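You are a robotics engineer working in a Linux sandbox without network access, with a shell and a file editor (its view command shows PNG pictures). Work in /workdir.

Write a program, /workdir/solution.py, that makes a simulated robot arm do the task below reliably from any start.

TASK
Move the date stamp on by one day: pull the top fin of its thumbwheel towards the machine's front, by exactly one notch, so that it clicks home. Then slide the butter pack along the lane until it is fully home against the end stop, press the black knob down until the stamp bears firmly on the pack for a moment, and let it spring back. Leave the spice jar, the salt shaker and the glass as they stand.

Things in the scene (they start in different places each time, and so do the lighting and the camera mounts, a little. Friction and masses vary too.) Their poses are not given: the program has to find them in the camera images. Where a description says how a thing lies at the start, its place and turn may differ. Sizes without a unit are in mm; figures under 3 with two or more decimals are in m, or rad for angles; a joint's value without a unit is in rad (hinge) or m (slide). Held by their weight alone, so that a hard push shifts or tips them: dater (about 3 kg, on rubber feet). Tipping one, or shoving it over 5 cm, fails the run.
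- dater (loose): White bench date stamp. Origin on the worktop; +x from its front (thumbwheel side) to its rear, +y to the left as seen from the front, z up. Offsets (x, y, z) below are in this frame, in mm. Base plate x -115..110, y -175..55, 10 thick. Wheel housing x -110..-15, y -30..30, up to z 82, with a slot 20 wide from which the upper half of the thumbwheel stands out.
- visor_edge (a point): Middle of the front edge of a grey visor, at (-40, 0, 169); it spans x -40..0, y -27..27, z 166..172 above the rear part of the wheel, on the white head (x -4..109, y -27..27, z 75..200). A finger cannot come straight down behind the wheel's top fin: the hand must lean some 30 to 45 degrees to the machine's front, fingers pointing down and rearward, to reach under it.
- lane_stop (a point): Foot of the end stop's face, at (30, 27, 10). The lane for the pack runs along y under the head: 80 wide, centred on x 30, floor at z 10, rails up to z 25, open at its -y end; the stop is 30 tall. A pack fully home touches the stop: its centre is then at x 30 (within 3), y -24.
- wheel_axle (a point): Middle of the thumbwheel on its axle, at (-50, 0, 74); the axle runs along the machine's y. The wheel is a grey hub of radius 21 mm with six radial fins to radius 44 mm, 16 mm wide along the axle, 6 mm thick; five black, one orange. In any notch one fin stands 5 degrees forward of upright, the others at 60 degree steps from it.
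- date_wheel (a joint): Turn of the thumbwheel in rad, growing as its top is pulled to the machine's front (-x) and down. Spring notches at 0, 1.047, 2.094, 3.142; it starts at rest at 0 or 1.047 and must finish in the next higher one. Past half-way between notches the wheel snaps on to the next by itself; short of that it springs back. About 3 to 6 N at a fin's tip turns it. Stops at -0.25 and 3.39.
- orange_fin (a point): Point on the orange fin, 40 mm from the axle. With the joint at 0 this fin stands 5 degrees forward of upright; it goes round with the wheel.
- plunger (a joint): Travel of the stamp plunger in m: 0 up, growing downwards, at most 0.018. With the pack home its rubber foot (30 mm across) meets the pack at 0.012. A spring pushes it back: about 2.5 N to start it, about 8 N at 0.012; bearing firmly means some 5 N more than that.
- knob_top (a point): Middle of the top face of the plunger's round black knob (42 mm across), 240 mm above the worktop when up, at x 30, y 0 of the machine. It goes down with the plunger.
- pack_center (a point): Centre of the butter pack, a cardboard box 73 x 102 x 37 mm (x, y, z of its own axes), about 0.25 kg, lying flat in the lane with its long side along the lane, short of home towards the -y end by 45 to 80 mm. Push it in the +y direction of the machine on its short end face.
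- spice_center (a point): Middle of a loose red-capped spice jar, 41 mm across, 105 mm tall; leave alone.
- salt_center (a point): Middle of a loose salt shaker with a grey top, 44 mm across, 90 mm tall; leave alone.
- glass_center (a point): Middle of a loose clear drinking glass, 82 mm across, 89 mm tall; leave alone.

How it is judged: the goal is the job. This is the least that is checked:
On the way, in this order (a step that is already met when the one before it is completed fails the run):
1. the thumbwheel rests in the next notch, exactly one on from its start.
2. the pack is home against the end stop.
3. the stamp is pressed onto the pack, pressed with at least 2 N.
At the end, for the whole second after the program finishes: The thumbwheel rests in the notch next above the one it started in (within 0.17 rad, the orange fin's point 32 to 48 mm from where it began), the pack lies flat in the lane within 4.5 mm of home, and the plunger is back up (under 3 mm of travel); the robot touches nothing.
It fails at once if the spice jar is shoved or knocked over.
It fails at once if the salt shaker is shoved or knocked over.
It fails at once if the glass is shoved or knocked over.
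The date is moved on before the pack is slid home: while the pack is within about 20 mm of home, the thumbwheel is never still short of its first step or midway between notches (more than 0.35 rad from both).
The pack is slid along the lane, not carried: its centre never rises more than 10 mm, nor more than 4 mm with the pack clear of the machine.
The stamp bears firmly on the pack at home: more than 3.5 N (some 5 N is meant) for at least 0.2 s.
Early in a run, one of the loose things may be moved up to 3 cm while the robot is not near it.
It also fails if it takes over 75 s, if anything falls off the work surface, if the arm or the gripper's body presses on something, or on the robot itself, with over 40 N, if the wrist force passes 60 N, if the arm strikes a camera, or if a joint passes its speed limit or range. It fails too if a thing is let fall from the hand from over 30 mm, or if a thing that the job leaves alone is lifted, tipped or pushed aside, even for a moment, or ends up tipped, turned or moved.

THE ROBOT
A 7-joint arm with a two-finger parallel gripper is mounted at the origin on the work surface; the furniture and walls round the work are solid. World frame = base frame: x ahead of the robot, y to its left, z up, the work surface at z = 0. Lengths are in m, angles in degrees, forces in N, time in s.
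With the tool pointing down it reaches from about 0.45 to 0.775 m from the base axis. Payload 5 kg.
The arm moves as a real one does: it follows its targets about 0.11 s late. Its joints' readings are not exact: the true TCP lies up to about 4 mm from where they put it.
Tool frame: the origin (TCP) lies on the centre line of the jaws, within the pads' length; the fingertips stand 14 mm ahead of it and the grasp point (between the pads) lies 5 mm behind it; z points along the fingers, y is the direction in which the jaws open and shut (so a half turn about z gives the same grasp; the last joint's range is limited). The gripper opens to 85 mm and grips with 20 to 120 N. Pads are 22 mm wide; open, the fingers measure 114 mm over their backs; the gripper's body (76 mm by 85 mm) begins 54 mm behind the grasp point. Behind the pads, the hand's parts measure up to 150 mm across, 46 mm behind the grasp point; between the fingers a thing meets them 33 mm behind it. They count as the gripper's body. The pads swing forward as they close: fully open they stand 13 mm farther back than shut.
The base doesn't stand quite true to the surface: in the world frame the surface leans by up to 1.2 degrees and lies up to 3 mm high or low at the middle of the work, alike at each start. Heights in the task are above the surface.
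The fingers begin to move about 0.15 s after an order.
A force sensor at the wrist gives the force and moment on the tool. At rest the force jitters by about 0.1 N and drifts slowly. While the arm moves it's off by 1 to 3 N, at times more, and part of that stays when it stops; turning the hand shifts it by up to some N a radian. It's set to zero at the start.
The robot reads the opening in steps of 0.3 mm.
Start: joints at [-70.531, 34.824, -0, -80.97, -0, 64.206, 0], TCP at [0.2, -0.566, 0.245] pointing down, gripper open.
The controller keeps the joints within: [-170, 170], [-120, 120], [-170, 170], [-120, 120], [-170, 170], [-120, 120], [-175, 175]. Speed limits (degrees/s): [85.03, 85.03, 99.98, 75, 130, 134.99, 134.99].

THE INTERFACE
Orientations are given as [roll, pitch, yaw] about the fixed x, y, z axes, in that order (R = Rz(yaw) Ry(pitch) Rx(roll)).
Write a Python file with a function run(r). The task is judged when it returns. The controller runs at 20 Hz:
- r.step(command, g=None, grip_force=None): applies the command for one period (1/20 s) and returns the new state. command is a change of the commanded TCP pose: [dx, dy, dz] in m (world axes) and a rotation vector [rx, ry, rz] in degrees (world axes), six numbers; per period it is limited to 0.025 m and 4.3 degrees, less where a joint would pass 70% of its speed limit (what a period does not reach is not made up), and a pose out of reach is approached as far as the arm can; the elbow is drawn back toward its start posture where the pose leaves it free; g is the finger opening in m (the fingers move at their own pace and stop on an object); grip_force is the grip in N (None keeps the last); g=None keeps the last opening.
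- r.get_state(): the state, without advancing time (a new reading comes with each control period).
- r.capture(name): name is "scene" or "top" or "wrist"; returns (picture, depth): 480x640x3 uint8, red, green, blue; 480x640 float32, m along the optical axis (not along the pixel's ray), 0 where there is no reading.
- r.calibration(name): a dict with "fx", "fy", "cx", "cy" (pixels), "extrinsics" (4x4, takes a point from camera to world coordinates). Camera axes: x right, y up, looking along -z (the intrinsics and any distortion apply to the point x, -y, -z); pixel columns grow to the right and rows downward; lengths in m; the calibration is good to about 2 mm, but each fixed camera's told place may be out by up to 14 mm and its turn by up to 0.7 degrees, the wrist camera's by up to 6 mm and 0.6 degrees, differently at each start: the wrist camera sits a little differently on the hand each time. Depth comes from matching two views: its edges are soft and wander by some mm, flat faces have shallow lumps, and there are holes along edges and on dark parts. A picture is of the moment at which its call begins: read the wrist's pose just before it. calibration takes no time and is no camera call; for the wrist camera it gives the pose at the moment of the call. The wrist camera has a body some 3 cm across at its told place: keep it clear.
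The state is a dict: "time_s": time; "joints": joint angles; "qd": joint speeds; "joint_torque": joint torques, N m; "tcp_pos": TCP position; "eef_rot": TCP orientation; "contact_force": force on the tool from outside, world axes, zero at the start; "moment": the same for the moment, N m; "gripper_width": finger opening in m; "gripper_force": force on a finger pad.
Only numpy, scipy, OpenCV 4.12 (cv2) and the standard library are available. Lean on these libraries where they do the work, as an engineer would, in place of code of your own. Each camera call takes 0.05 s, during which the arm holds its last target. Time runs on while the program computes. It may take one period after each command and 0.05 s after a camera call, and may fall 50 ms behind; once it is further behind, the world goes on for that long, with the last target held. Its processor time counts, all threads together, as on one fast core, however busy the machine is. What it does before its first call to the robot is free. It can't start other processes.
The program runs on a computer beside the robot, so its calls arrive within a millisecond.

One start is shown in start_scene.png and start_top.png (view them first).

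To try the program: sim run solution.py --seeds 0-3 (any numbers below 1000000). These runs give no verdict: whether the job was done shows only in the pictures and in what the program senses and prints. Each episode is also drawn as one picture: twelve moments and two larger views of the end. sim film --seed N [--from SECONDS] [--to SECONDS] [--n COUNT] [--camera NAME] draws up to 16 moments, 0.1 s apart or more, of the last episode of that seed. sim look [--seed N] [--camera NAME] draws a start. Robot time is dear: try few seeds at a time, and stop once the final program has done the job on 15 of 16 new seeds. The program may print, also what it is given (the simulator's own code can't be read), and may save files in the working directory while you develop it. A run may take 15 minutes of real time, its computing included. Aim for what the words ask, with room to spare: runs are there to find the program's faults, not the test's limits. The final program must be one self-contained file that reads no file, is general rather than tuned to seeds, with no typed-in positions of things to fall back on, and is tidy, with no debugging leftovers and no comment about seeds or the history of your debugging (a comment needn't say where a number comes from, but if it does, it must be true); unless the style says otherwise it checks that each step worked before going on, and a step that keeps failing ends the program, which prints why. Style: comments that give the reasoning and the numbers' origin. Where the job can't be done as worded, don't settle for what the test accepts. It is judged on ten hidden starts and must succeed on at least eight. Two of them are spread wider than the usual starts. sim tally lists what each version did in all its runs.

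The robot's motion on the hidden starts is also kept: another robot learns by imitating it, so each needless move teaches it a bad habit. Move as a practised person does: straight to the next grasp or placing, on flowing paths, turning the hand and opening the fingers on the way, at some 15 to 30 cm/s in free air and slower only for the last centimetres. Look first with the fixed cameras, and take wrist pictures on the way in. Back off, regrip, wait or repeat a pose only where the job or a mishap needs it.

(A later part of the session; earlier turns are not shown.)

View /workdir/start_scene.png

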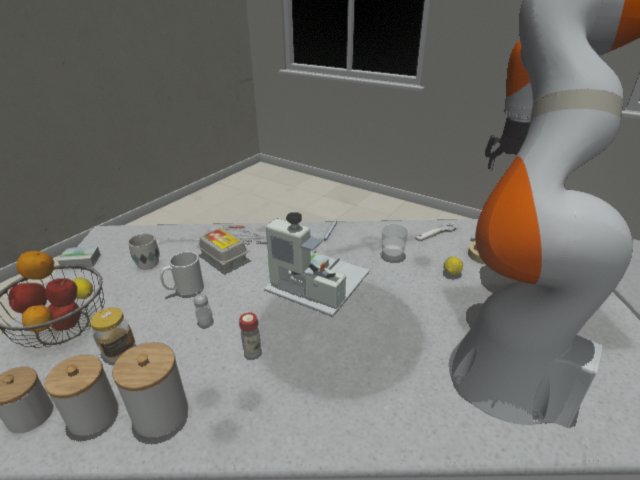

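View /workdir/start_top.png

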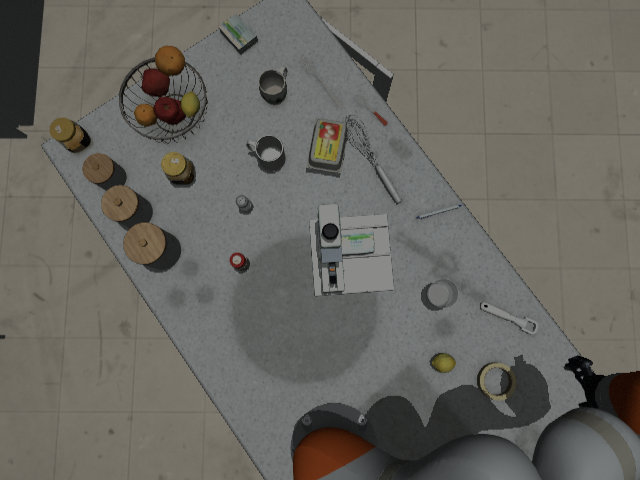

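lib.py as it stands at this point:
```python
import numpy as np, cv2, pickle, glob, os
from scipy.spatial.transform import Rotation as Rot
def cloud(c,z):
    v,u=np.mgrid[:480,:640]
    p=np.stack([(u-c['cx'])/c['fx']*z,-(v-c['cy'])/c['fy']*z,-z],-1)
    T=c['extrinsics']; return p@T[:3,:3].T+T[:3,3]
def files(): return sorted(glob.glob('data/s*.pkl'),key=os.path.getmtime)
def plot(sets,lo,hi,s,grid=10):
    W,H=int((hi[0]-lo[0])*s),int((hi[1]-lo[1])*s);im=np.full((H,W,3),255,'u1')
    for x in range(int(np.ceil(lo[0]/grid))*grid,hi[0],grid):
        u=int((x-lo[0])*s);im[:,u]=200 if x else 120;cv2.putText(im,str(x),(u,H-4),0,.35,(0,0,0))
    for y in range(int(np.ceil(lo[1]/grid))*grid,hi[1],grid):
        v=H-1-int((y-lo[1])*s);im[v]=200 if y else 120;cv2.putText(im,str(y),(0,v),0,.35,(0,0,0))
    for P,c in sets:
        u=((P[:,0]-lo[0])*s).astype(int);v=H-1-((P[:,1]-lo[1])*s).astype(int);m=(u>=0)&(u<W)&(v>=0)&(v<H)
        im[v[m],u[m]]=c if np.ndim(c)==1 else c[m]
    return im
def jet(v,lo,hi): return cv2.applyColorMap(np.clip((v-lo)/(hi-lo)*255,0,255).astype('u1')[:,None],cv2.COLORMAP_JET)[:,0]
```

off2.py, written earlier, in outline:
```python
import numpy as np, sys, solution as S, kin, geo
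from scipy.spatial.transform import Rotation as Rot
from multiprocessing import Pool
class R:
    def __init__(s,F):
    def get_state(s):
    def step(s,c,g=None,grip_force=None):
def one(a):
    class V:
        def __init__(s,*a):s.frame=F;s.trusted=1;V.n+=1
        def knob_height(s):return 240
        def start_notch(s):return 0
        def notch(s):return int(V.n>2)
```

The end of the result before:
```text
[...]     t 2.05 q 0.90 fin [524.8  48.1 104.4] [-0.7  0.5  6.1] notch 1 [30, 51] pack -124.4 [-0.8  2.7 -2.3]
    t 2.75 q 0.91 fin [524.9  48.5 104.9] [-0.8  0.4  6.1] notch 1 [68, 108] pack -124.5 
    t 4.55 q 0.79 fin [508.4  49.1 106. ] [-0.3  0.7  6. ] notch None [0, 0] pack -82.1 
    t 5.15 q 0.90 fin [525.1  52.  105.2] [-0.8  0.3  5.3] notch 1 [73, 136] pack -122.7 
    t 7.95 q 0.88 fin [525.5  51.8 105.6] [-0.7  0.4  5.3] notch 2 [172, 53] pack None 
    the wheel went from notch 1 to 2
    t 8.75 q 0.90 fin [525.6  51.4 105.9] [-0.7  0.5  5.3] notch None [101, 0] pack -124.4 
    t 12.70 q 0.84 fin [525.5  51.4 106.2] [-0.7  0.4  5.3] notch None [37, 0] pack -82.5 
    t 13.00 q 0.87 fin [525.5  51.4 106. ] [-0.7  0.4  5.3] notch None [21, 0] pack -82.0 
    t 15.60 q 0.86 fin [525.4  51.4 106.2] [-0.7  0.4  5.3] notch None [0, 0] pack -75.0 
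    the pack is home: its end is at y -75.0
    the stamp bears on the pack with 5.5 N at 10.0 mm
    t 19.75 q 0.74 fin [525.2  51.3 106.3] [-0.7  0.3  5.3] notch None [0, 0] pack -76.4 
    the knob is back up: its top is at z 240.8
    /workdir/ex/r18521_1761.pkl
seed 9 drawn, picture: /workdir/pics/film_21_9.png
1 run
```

```bash
cd /workdir; cat > glass.py <<'E'
from lib import *
from scipy.spatial import cKDTree
from scipy import ndimage
import off2
for f in sorted(glob.glob('ex/r*.pkl')):
    st,sh,vw=pickle.load(open(f,'rb'));n,s,c,p,z=sh[0];P=cloud(c,z)*1e3;o,R=vw[1]
    m=(z>0)&(abs(P[...,2])<40)&(np.hypot(P[...,0]-500,P[...,1])<400);Q=P[m][::20];A=np.c_[Q[:,:2],np.ones(len(Q))];k=np.ones(len(Q),bool)
    for b in(20,8,5):pl=np.linalg.lstsq(A[k],Q[k,2],rcond=None)[0];k=abs(Q[:,2]-A@pl)<b
    h=P[...,2]-P[...,:2]@pl[:2]-pl[2];L=(P-o)@R
    g=(z>0)&(h>65)&(h<100)&(L[...,1]<-180)&(L[...,1]>-550)&(P[...,0]>300)&(P[...,0]<700)
    lab,n=ndimage.label(g);i=np.bincount(lab[lab>0]).argmax();G=L[lab==i].mean(0);G[2]=0
    d=1e9
    for _,s,k in st[::2]:
        Rt=Rot.from_euler('xyz',s['eef_rot'],degrees=True).as_matrix();H=np.vstack([off2.HAND,off2.geo.cyl(80,80,-350,-240)])@Rt.T+s['tcp_pos']*1e3;H=(H-o)@R
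        d=min(d,np.hypot(np.maximum(np.hypot(*(H-G)[:,:2].T)-41,0),np.maximum(H[:,2]-89,0)).min())
    print(f,'glass local',G[:2].round(),'world',P[lab==i].mean(0)[:2].round(),'clear %.0f'%d)
E
python3 glass.py; cat solution.py
```

```text
ex/r18210_1365.pkl glass local [ -61. -508.] world [ 408. -345.] clear 86
ex/r18308_1428.pkl glass local [-224. -484.] world [ 371. -300.] clear 98
ex/r18308_1430.pkl glass local [-109. -428.] world [ 463. -347.] clear 70
ex/r18309_1429.pkl glass local [ -80. -490.] world [ 437. -358.] clear 79
ex/r18384_1546.pkl glass local [ -17. -458.] world [ 423. -367.] clear 83
ex/r18384_1547.pkl glass local [-172. -356.] world [ 378. -270.] clear 41
ex/r18384_1549.pkl glass local [ -74. -335.] world [ 452. -319.] clear 46
ex/r18385_1548.pkl glass local [ -60. -487.] world [ 473. -280.] clear 78
ex/r18430_1648.pkl glass local [ -18. -459.] world [ 423. -367.] clear 69
ex/r18449_1677.pkl glass local [-135. -388.] world [ 409. -318.] clear 61
ex/r18463_1706.pkl glass local [-229. -288.] world [ 377. -257.] clear 34
ex/r18521_1761.pkl glass local [-229. -288.] world [ 377. -257.] clear 28
"""Date stamp: turn the thumbwheel on one notch, slide the pack home, press the knob.

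All three jobs are done with the tips of the shut fingers.  Lengths are in mm, angles in
degrees and forces in N.  Places are in the dater's own frame (x to its rear, y to its left,
z up), which the top camera finds roughly and wrist pictures refine on the way in.

The hand reaches under the visor from the lane's side, not from the front.  The wheel faces
the robot from about half a metre away, so a hand leaning 30 degrees to the front would mostly
put the wrist nearer to the shoulder than the elbow's stop allows.
"""
from collections import deque, namedtuple

import cv2
import numpy as np
from scipy import ndimage
from scipy.interpolate import CubicHermiteSpline, PchipInterpolator
from scipy.spatial.transform import Rotation

# ---- The robot ------------------------------------------------------------------------------
PERIOD = 0.05
TIP = np.array([0.0, 0.0, 14.0])     # shut fingertips in the tool frame (given)
PAD_HALF_WIDTH = 11.0                # pads are 22 wide (given)
PAD_EDGE = np.array([PAD_HALF_WIDTH, 0.0, 10.0])  # pads' far edge as the wrist camera sees it;
#                                      the 10 is a mean measured over several camera mountings
SHOULDER = np.array([0.0, 0.0, 360.0])  # these lengths (with upper arm 420, forearm 400)
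WRIST_TO_TIP = 285.4 + TIP[2]           # reproduce the given start pose from its joint angles
WRIST_REACH = (422.0, 785.0)         # from the shoulder, with the elbow bent 118 and 34 degrees
JOINT_LIMITS = np.array([170, 120, 170, 120, 170, 120, 175])   # given
SPEED_LIMITS = np.array([85, 85, 100, 75, 130, 135, 135])
TURN_RATE = 50.0                     # mean deg/s; peaks stay under the controller's 86
WRIST_SPEED = 230.0                  # mean mm/s; keeps the base joint under 70% of its limit
LAG_WEIGHTS = (0.10, 0.15, 0.38, 0.34, 0.03)  # fitted: the TCP as a mix of the last five targets
BUMP_FORCE = 12.0                    # well over the 1 to 3 N the sensor is off while moving
TRIES = 3

# ---- The dater (given, except the column and the rails' and stop's thickness: measured) ------
BOXES = np.array([
    [(-115, -175, 0), (110, 55, 10)],      # base plate
    [(-110, -30, 10), (-15, -10, 82)],     # wheel housing, right and left of its slot
    [(-110, 10, 10), (-15, 30, 82)],
    [(-40, -27, 166), (0, 27, 172)],       # visor
    [(-4, -27, 75), (109, 27, 200)],       # head
    [(74, -27, 10), (109, 27, 75)],        # column under the head
    [(-15, -175, 10), (-10, 27, 25)],      # rails
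    [(70, -175, 10), (75, 27, 25)],
    [(-10, 27, 10), (70, 33, 40)],         # end stop
    [(-175, -235, -4), (170, 115, 0)],     # the worktop round it
], float)
AXLE_X, AXLE_Z = -50.0, 74.0
FIN_ANGLE, NOTCH_ANGLE = 5.0, 60.0   # top fin forward of upright; step between fins
MIN_FIN_POINTS = 6                   # a fin gives about 25 from the farthest look
LANE_X = 30.0
PACK_END_HOME = -75.0                # the pack's near end when home: -24 - 102 / 2
KNOB_Z = 240.0

# ---- The wheel stroke -----------------------------------------------------------------------
# At this lean the upper knuckle passes 10 under the visor, while the wrist stays some 25 above
# the tallest thing it may pass over (the glass).
WHEEL_LEAN = 72.0
SWING_RANGE = (-28.0, 0.0)           # with the wrist to the front, the head's corner is well clear
# Fingertips between the top fin (rear face at x -51) and the next one: 5 of air in front of the
# pads, whose lower edge is 13 below the fin's tip.  Much deeper, they would wedge between fins.
HOOK = np.array([-35.0, 1.0, 112.0])
# The wheel passes half-way with the tips at x -58.  At -73 the fin has slipped off under the
# pads and the following fin, once home, stands 4 clear behind them.
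HALF_WAY = np.array([-58.0, 1.0, 111.0])
PULLED = np.array([-73.0, 1.0, 108.0])
PULL_FORCE = 20.0                    # a jam; hooked 13 below the tip, the wheel takes about 11

# ---- The pack and the knob ------------------------------------------------------------------
PUSH_Z = 23.0                        # fingertips 10 above the lane's floor, low on the pack's end
PUSH_LEAN = 22.0                     # keeps the upper knuckle some 30 off the head at home
FINGER_BACK = 9.5                    # measured: how far the leaning finger's back leads the tips
SEAT_FORCE = 3.0                     # over sliding; the arm's lag then takes it to about 10
HOME_TOLERANCE = 3.0
FOOT_TRAVEL = 12.0                   # plunger travel at which the foot meets the pack (given)
SPRING_RATE = (8.0 - 2.5) / FOOT_TRAVEL
PRESS_FORCE = 5.5                    # on the pack; "some 5" with a little to spare
PRESS_HOLD = 0.5                     # s; at least 0.2 is asked
STIFFNESS = 25.0                     # N per commanded mm on the pack; measured 22, higher is stabler

# A hand pose in the dater's frame.  The jaws face along y; `lean` tips the wrist from upright
# towards -y, `swing` then turns it about the vertical towards the rear.  `speed` (mm/s) is the
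# mean speed of the leg that ends here.
Waypoint = namedtuple("Waypoint", "tip lean swing speed")


class Failure(Exception):
    """A step that cannot be done or keeps failing."""


class Frame:
    """A rigid frame: rotation and origin in the world."""

    def __init__(self, rotation, origin):
        self.rotation, self.origin = rotation, np.asarray(origin, float)

    def to_world(self, points):
        return self.rotation.apply(points) + self.origin

    def to_local(self, points):
        return self.rotation.apply(points - self.origin, inverse=True)


def euler(roll=0.0, pitch=0.0, yaw=0.0):
    return Rotation.from_euler("xyz", [roll, pitch, yaw], degrees=True)


def hand_axis(lean, swing):
    """The way the fingers point, for one pose or for arrays of them."""
    lean, swing = np.radians(np.broadcast_arrays(lean, swing))
    return np.stack([-np.sin(swing) * np.sin(lean), np.cos(swing) * np.sin(lean), -np.cos(lean)], -1)


def inside(points, low, high):
    return np.all((points > low) & (points < high), axis=-1)


def thin_out(points, count):
    return points[np.linspace(0, len(points) - 1, min(count, len(points))).astype(int)]


# ---- Seeing ---------------------------------------------------------------------------------
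def rays(calibration, rows, columns):
    """World rays through pixels, scaled to unit depth."""
    x = (columns - calibration["cx"]) / calibration["fx"]
    y = (calibration["cy"] - rows) / calibration["fy"]
    return np.stack([x, y, -np.ones_like(x)], -1) @ calibration["extrinsics"][:3, :3].T


def point_cloud(calibration, depth, rows, columns):
    eye = calibration["extrinsics"][:3, 3]
    return 1000 * (eye + rays(calibration, rows, columns) * depth[rows, columns, None])


class DaterModel:
    """The dater's surface, with a voxel table of nearest surface points.

    The table is built before the robot is called, which makes a fit quick enough to be done
    in the control period after a picture, without halting the arm.
    """
    CELL = 2.5
    MARGIN = 21    # cells: the top camera's error plus a dater that has been moved by 3 cm
    LOW, HIGH = np.array([-185.0, -245.0, -20.0]), np.array([180.0, 125.0, 215.0])

    def __init__(self):
        points, normals = [], []
        for low, high in BOXES:
            for axis, side in [(0, -1), (0, 1), (1, -1), (1, 1), (2, 1)]:
                ticks = [np.arange(a + 1, b, 2.0) for a, b in zip(low, high)]
                ticks[axis] = [high[axis] if side > 0 else low[axis]]
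                face = np.stack(np.meshgrid(*ticks), -1).reshape(-1, 3)
                normal = side * np.eye(3)[axis]
                hidden = inside((face + 0.5 * normal)[:, None], BOXES[:, 0], BOXES[:, 1])
                face = face[~hidden.any(axis=1) & (face[:, 2] >= 0)]
                points.append(face)
                normals.append(np.tile(normal, (len(face), 1)))
        self.points, self.normals = np.vstack(points), np.vstack(normals)
        self.shape = np.ceil((self.HIGH - self.LOW) / self.CELL).astype(int)
        owner = np.full(self.shape, -1, np.int32)
        owner[self.cells(self.points)] = np.arange(len(self.points))
        distance, nearest = ndimage.distance_transform_edt(owner < 0, self.CELL, return_indices=True)
        self.nearest = owner[tuple(nearest)]
        # About as blurred as the search's step, and padded so that no shift leaves the table.
        self.closeness = np.pad(np.exp(-(distance / 6.0) ** 2).astype(np.float32), self.MARGIN)

    def cells(self, points):
        index = ((points - self.LOW) / self.CELL).astype(int)
        return tuple(np.moveaxis(np.clip(index, 0, self.shape - 1), -1, 0))

    def search(self, cloud, guess):
        """The best frame on a grid round `guess`: +-52 sideways, +-7.5 in height, +-5 degrees."""
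        local = guess.to_local(cloud)
        local = local[inside(local, self.LOW, self.HIGH)]
        raised = local[:, 2] > 25    # the raised parts fix the place, the flat ones the height
        local = np.vstack([thin_out(local[raised], 300), thin_out(local[~raised], 80)])
        across, yaws = np.arange(-self.MARGIN, self.MARGIN + 1, 3), (-5, 0, 5)
        shifts = np.stack(np.meshgrid(across, across, [-3, 0, 3]), -1).reshape(-1, 3)
        offsets = np.ravel_multi_index((self.MARGIN - shifts).T, self.closeness.shape)
        scores = []
        for yaw in yaws:
            cells = np.ravel_multi_index(self.cells(euler(yaw=-yaw).apply(local)), self.closeness.shape)
            scores.append(self.closeness.take(cells + offsets[:, None]).sum(axis=1))
        turn, move = np.unravel_index(np.argmax(scores), np.shape(scores))
        rotation = guess.rotation * euler(yaw=yaws[turn])
        return Frame(rotation, guess.origin + rotation.apply(shifts[move] * self.CELL))

    def refine(self, cloud, eye, frame, keep_x_and_yaw=False):
        """Point-to-plane ICP.  Returns the frame and the share of the raised points it explains."""
        damping = np.diag([1e9, 1, 1, 1, 1, 1e9] if keep_x_and_yaw else np.ones(6))
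        local = frame.to_local(cloud)
        pack = inside(local, (-8, -165, 14), (68, 20, 55))
        cloud = thin_out(cloud[inside(local, self.LOW, self.HIGH) & ~pack], 3000)
        for scale in (8, 6, 4, 3, 2, 2, 1.5, 1.5):    # down to twice the depth noise
            local = frame.to_local(cloud)
            index = self.nearest[self.cells(local)]
            normal, gap = self.normals[index], local - self.points[index]
            error = np.sum(gap * normal, axis=1)
            usable = np.sum((frame.to_local(eye) - local) * normal, axis=1) > 0
            usable &= np.linalg.norm(gap, axis=1) < 3 * scale
            weight = usable / (1 + (error / scale) ** 2) ** 2
            jacobian = np.c_[normal, np.cross(local, normal) / 100]   # turns as mm per 100 mm
            step = np.linalg.solve(jacobian.T * weight @ jacobian + damping, jacobian.T @ (weight * error))
            frame = Frame(frame.rotation * Rotation.from_rotvec(step[3:] / 100),
                          frame.to_world(step[:3]))
        raised = local[:, 2] > 25
        return frame, np.sum(usable & raised & (abs(error) < 4)) / max(raised.sum(), 100)


def find_dater(robot, model):
    """The dater's frame from the top camera, good to 2 or 3 cm (the camera's mounting)."""
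    calibration = robot.calibration("top")
    _, depth = robot.capture("top")
    rows, columns = np.nonzero((depth > 0) & (depth < 1.7))    # the floor is farther off
    cloud = point_cloud(calibration, depth, rows, columns)
    radius = np.hypot(cloud[:, 0], cloud[:, 1])
    near = (radius > 250) & (radius < 950)    # within reach, without the robot's own base

    # Level the cloud on the worktop; refitting on ever closer points sheds the things on it.
    sample, plane = thin_out(cloud[near], 4000), np.zeros(3)
    design = np.c_[sample[:, :2], np.ones(len(sample))]
    for band in (45, 20, 8, 5):
        on = abs(sample[:, 2] - design @ plane) < band
        plane = np.linalg.lstsq(design[on], sample[on, 2], rcond=None)[0]
    cloud[:, 2] -= cloud[:, :2] @ plane[:2] + plane[2]

    # Every sizeable patch at the height of the head's top is tried as the head.
    mask = np.zeros(depth.shape, np.uint8)
    mask[rows, columns] = near & (abs(cloud[:, 2] - 200) < 12)
    labels, count = ndimage.label(cv2.dilate(mask, np.ones((5, 5), np.uint8)))
    labels = (labels * mask)[rows, columns]
    eye, fits = 1000 * calibration["extrinsics"][:3, 3], []
    for label in range(1, count + 1):
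        patch = cloud[labels == label, :2].astype(np.float32)
        if len(patch) < 150:                  # the head's top is about 600 pixels
            continue
        centre, size, angle = cv2.minAreaRect(patch)
        around = cloud[np.linalg.norm(cloud[:, :2] - centre, axis=1) < 300]
        for yaw in angle + 90 * (size[0] < size[1]) + np.array([0, 180]):
            rotation = euler(yaw=yaw)         # the head's middle is at x 52
            guess = Frame(rotation, np.r_[centre, 0] - rotation.apply([52, 0, 0]))
            fits.append(model.refine(around, eye, model.search(around, guess)))
    frame, quality = max(fits, key=lambda fit: fit[1], default=(None, 0))
    if quality < 0.3:
        raise Failure("the top camera does not show the dater")
    return frame


class WristView:
    """One wrist picture, taken in passing, and what it shows of the dater.

    With `afresh` the dater is searched for and may be centimetres from `guess`.  Otherwise
    only the arm's own few mm of error are followed, and x and yaw are kept: from above, soft
    depth edges pull them off by more than that.
    """

    def __init__(self, arm, model, guess, afresh):
        tool = arm.measured_tool()
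        calibration = arm.robot.calibration("wrist")
        picture, depth = arm.robot.capture("wrist")
        if arm.camera_error is None:
            arm.camera_error = self.mounting_error(calibration, depth, tool)
        # Every other pixel is plenty.  The fingers end 0.16 m from the camera.
        rows, columns = 2 * np.array(np.nonzero((depth[::2, ::2] > 0.165) & (depth[::2, ::2] < 0.8)))
< truncated lines 277-353 >
...""

    def __init__(self, robot):
        self.robot, self.state = robot, robot.get_state()
        self.camera_error, self.limited_at = None, -np.inf
        self.target = self.previous = self.measured_tool()
        self.sent = deque([self.target] * len(LAG_WEIGHTS), maxlen=len(LAG_WEIGHTS))

    def measured_tool(self):
        return Frame(euler(*self.state["eef_rot"]), 1000 * self.state["tcp_pos"])

    def force(self, frame):
        return frame.rotation.apply(self.state["contact_force"], inverse=True)

    def tip(self, frame):
        return frame.to_local(self.measured_tool().to_world(TIP))

    @staticmethod
    def pose(frame, tool):
        """A tool frame as (tip x, y, z, lean, pitch, swing) in `frame`."""
        roll, pitch, yaw = (frame.rotation.inv() * tool.rotation).as_euler("xyz", degrees=True)
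        return np.r_[frame.to_local(tool.to_world(TIP)), roll % 360 - 180, pitch, yaw]

    def step(self, frame, pose):
        rotation = frame.rotation * euler(180 + pose[3], pose[4], pose[5])
        tool = Frame(rotation, frame.to_world(pose[:3]) - rotation.apply(TIP))
        last, before = self.sent[-1], self.state["time_s"]
        turn = (rotation * last.rotation.inv()).as_rotvec(degrees=True)
        self.state = self.robot.step(np.r_[(tool.origin - last.origin) / 1000, turn],
                                     g=0.0, grip_force=40.0)
        held = round((self.state["time_s"] - before) / PERIOD) - 1    # periods spent on a picture
        self.sent.extend([last] * held + [tool])
        self.previous, self.target = self.target, tool

    def lagged_target(self):
        """The targets so far, mixed as the lagging arm has taken them up."""
        return Frame(Rotation.concatenate([sent.rotation for sent in self.sent]).mean(LAG_WEIGHTS),
                     np.average([sent.origin for sent in self.sent], axis=0, weights=LAG_WEIGHTS))

    def note_shortfall(self):
        """The controller drops what a joint's limits forbid; book it, so the next step makes it up."""
        joints, now = np.abs(self.state["joints"]), self.state["time_s"]
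        if (np.any(np.abs(self.state["qd"]) > 0.64 * SPEED_LIMITS)    # it cuts at 0.7
                or np.any(joints > JOINT_LIMITS - 0.7) or joints[3] < 20):   # or the elbow is nearly straight
            self.limited_at = now
        if now - self.limited_at > 0.8:       # otherwise the lag model's own error would be booked
            return
        tool = self.measured_tool()
        expected = self.lagged_target()
        shift = 0.3 * (tool.origin - expected.origin)     # a share per period, for no jerk
        turn = Rotation.from_rotvec(0.3 * (tool.rotation * expected.rotation.inv()).as_rotvec())
        self.sent.extend([Frame(turn * sent.rotation, sent.origin + shift) for sent in self.sent])

    def halt(self, frame):
        """Stop where the hand is, dropping the part of the path it still lags behind."""
        self.step(frame, self.pose(frame, self.measured_tool()))
        self.previous = self.target

    def move(self, frame, waypoints, legs=None, limit=BUMP_FORCE):
        """Follow a path through `waypoints`, starting at the present velocity.

        With `legs`, return after that many, still moving, for the next move to carry on.
        Returns False, halted, if the force changes by more than `limit`.
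        """
        start = self.pose(frame, self.target)
        knots = np.array([start] + [np.r_[w.tip, w.lean, 0, w.swing] for w in waypoints])
        wrists = knots[:, :3] - WRIST_TO_TIP * hand_axis(knots[:, 3], knots[:, 5])
        durations = np.max([np.linalg.norm(np.diff(part, axis=0), axis=1) / speed for part, speed in
                            [(knots[:, :3], [w.speed for w in waypoints]),
                             (knots[:, 3:], TURN_RATE), (wrists, WRIST_SPEED)]], axis=0)
        periods = np.r_[0, np.cumsum(np.maximum(np.round(durations / PERIOD), 3))].astype(int)
        # Monotone slopes: no coordinate swings out beyond its waypoints, so clearances hold.
        slopes = PchipInterpolator(periods, knots)(periods, 1)
        slopes[0], slopes[-1] = start - self.pose(frame, self.previous), 0
        path = CubicHermiteSpline(periods, knots, slopes)
        rest = self.force(frame)
        for period in range(1, periods[legs or -1] + 1):
            self.step(frame, path(period))
            self.note_shortfall()
            if np.linalg.norm(self.force(frame) - rest) > limit:
                self.halt(frame)
                return False
        return True

    def travel(self, frame, waypoints, legs=None):
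        """A move through free air, where any contact is a fault."""
        if not self.move(frame, waypoints, legs):
            raise Failure("the hand met something on its way")

    def creep(self, frame, velocity):
        """One period at `velocity` (mm/s in `frame`)."""
        self.step(frame, self.pose(frame, self.target) + np.r_[velocity, 0, 0, 0] * PERIOD)


# ---- The job --------------------------------------------------------------------------------
class Job:
    def __init__(self, robot, model):
        self.model = model
        self.frame = find_dater(robot, model)
        self.arm = Arm(robot)
        self.pack_end = None

    def glance(self, afresh=False):
        """One wrist picture; the dater's frame follows it.  None if the dater does not fit it."""
        view = WristView(self.arm, self.model, self.frame, afresh)
        if not view.trusted:
            return None
        self.frame = view.frame
        return view

    def look(self, what, *readings, afresh=False):
        """Take wrist pictures until one gives all the `readings` (WristView methods); return those."""
        for _ in range(TRIES):
            view = self.glance(afresh)
            if view:
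                values = [read(view) for read in readings]
                if None not in values:
                    return values
            # Come to rest a little farther off, from where more is in view.
            here = self.arm.pose(self.frame, self.arm.target)
            self.arm.travel(self.frame, [Waypoint(here[:3] + (0, -15, 20), here[3], here[5], 60)])
        raise Failure(f"the wrist camera does not show {what}")

    def reachable(self, tip, lean, swing, speed):
        """A waypoint, with the nearest swing that keeps the elbow off its stop and off straight."""
        swings = np.r_[swing, np.arange(-45, 45, 0.5)]
        wrists = self.frame.to_world(tip - WRIST_TO_TIP * hand_axis(lean, swings))
        reach = np.linalg.norm(wrists - SHOULDER, axis=1)
        swings = swings[(reach > WRIST_REACH[0]) & (reach < WRIST_REACH[1])]
        if not len(swings):
            raise Failure("the thumbwheel is out of the arm's reach")
        return Waypoint(tip, lean, swings[np.argmin(abs(swings - swing))], speed)

    def way_in(self):
        """Along the fingers' own axis to the wheel: far look, near look, 3 cm short, hooked."""
        # The arm is neither stretched nor folded, nor its wrist straight, with the fingers
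        # pointing across the line from the base and some 25 degrees outwards.
        x, y, _ = self.frame.rotation.apply(self.frame.origin, inverse=True)
        swing = np.clip(np.degrees(np.arctan2(y, x)) - 25, *SWING_RANGE)
        # Swung to the front, the pads cross the fin's near edge (9 before the tips) farther forward.
        hook = self.reachable(HOOK + (9 * np.tan(np.radians(-swing)), 0, 0), WHEEL_LEAN, swing, 60)
        axis = hand_axis(hook.lean, hook.swing)
        return [self.reachable(hook.tip - 280 * axis, hook.lean - 14, hook.swing, 230),
                self.reachable(hook.tip - 130 * axis, hook.lean, hook.swing, 210),
                self.reachable(hook.tip - 30 * axis, hook.lean, hook.swing, 150),
                hook]

    @staticmethod
    def way_to_lane(pack_end, swing):
        """Over the pack (for a look), then down 10 behind its end.

        The `swing` it had at the wheel is undone late, when that no longer throws the wrist about.
        The hand comes down almost upright, as its lower knuckle would else reach out towards
        the glass at the height of its rim.  The finger's back then leads the tips by 15.
        """
        y = pack_end - 25
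        return [Waypoint((LANE_X - 15, max(y + 20, -140), 95), 28, 0.7 * swing, 170),
                Waypoint((LANE_X, y, 55), 10, 0.15 * swing, 150),
                Waypoint((LANE_X, y, PUSH_Z), 8, 0, 90)]

    def pull_fin(self):
        """Hook behind the top fin, pull it forward, and draw out to where the wheel is in view."""
        *_, short, hook = self.way_in()
        stroke = [self.reachable(point, WHEEL_LEAN, hook.swing, 50) for point in (HALF_WAY, PULLED)]
        if self.arm.move(self.frame, [short, hook]):
            self.arm.move(self.frame, stroke, limit=PULL_FORCE)
        # Straight out sideways, so that no fin is dragged back; also the way out of a jam.
        # Half of a swing to the front is undone, or the fingers would hide the front fin.
        pose = self.arm.pose(self.frame, self.arm.target)
        out = [self.reachable(pose[:3] + (0, -22, 6), WHEEL_LEAN, pose[5], 90),
               self.reachable(pose[:3] + (5, -65, 18), WHEEL_LEAN - 8, max(pose[5], pose[5] / 2), 150)]
        self.arm.move(self.frame, out + self.way_to_lane(self.pack_end, out[-1].swing), legs=2, limit=2 * PULL_FORCE)

    def turn_wheel(self):
        self.arm.travel(self.frame, self.way_in(), legs=1)
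        start, self.pack_end = self.look("the wheel and the pack", WristView.start_notch,
                                         WristView.pack_end, afresh=True)
        self.arm.travel(self.frame, self.way_in()[1:], legs=1)
        self.look("the top fin", afresh=True)
        for _ in range(TRIES):
            self.pull_fin()
            view = self.glance()
            notch = view.notch() if view else None
            if notch != start + 1:
                # A miss may have shifted the dater, so it is found afresh before another pull.
                self.arm.travel(self.frame, self.way_in()[1:2])
                notch, = self.look("the wheel resting in a notch", WristView.notch, afresh=True)
            if notch == start + 1:
                print(f"the wheel went from notch {start} to {notch}")
                return
            if notch > start:
                raise Failure("the wheel went on by more than one notch")
        raise Failure("the wheel does not click on")

    def push_to_stop(self, way_down):
        """Slide the pack briskly to 4 short of home, then feel for the stop."""
        arm, frame = self.arm, self.frame
        home = PACK_END_HOME - FINGER_BACK
        slide = [Waypoint((LANE_X, home - 4, PUSH_Z), PUSH_LEAN, 0, 80),
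                 Waypoint((LANE_X, home + 4, PUSH_Z), PUSH_LEAN, 0, 8)]
        arm.travel(frame, way_down + slide, legs=2)
        if not arm.move(frame, slide, legs=1):
            return
        sliding = arm.force(frame)[1]
        while sliding - arm.force(frame)[1] < SEAT_FORCE and arm.tip(frame)[1] < home + 8:
            arm.creep(frame, (0, 8, 0))

    @staticmethod
    def way_to_knob():
        """Up beside the head (for a look at the pack), over the knob's rim, and down on to it."""
        return [Waypoint((LANE_X, -105, 115), PUSH_LEAN - 2, 0, 170),
                Waypoint((LANE_X, -52, KNOB_Z + 24), 4, 0, 210),
                Waypoint((LANE_X, 0, KNOB_Z + 7), 0, 0, 110)]

    def slide_pack(self):
        for _ in range(TRIES):
            swing = self.arm.pose(self.frame, self.arm.target)[5]
            self.arm.travel(self.frame, self.way_to_lane(self.pack_end, swing), legs=1)
            self.pack_end, = self.look("the pack", WristView.pack_end)
            self.push_to_stop(self.way_to_lane(self.pack_end, swing)[1:])
            # Unload backwards before rising, or the finger would lift the pack's end.
            pose = self.arm.pose(self.frame, self.arm.target)
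            release = Waypoint(pose[:3] + (0, -8, 4), pose[3], 0, 50)
            self.arm.move(self.frame, [release] + self.way_to_knob(), legs=2, limit=3 * BUMP_FORCE)
            self.pack_end, = self.look("the pack", WristView.pack_end)
            if abs(self.pack_end - PACK_END_HOME) < HOME_TOLERANCE:
                print(f"the pack is home: its end is at y {self.pack_end:.1f}")
                return
        raise Failure("the pack does not go home")

    def bear_on_pack(self):
        """Creep on until the foot meets the pack, and hold PRESS_FORCE on it.  True if that was done."""
        arm, frame = self.arm, self.frame
        spring, firm = [], 0
        for _ in range(round(4.0 / PERIOD)):
            depth = KNOB_Z - arm.tip(frame)[2]
            if depth > FOOT_TRAVEL + 3.5:     # nearing the plunger's own stop at 18: no pack there
                return False
            # The first readings hold only the spring and the sensor's offset; both are taken out.
            level = arm.force(frame)[2] - SPRING_RATE * depth
            spring = (spring + [level])[:6]
            on_pack = level - np.median(spring)
            firm = firm + 1 if on_pack > PRESS_FORCE - 1 else 0
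            if firm * PERIOD > PRESS_HOLD:
                print(f"the stamp bears on the pack with {on_pack:.1f} N at {depth:.1f} mm")
                return True
            if on_pack < 1.5:
                arm.creep(frame, (0, 0, -3.5))
            else:
                # Correct from the target the arm has reached so far, so that its lag adds no force.
                pose = arm.pose(frame, arm.target)
                pose[2] = arm.pose(frame, arm.lagged_target())[2] - (PRESS_FORCE - on_pack) / STIFFNESS
                arm.step(frame, pose)
        return False

    def press_knob(self):
        # Briskly through the spring's travel, to 4.5 short of the pack: heights err by up to 3.
        stroke = Waypoint((LANE_X, 0, KNOB_Z - FOOT_TRAVEL + 4.5), 0, 0, 35)
        lift = Waypoint((LANE_X, 0, KNOB_Z + 40), 0, 0, 80)
        way_down = self.way_to_knob()[1:]
        for _ in range(TRIES):
            self.arm.travel(self.frame, way_down + [stroke], legs=len(way_down))
            self.arm.move(self.frame, [stroke], limit=BUMP_FORCE + 8)    # the spring gives 8
            pressed = self.bear_on_pack()
            self.arm.move(self.frame, [lift], limit=3 * BUMP_FORCE)
            height, = self.look("the knob", WristView.knob_height)
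            if pressed and height > KNOB_Z - 3:
                print(f"the knob is back up: its top is at z {height:.1f}")
                return
            way_down = way_down[-1:]
        raise Failure("the knob does not spring back" if pressed else "the stamp does not bear on the pack")


def run(r):
    model = DaterModel()
    try:
        job = Job(r, model)
        job.turn_wheel()
        job.slide_pack()
        job.press_knob()
    except Failure as failure:
        print(f"stopped: {failure}")
```

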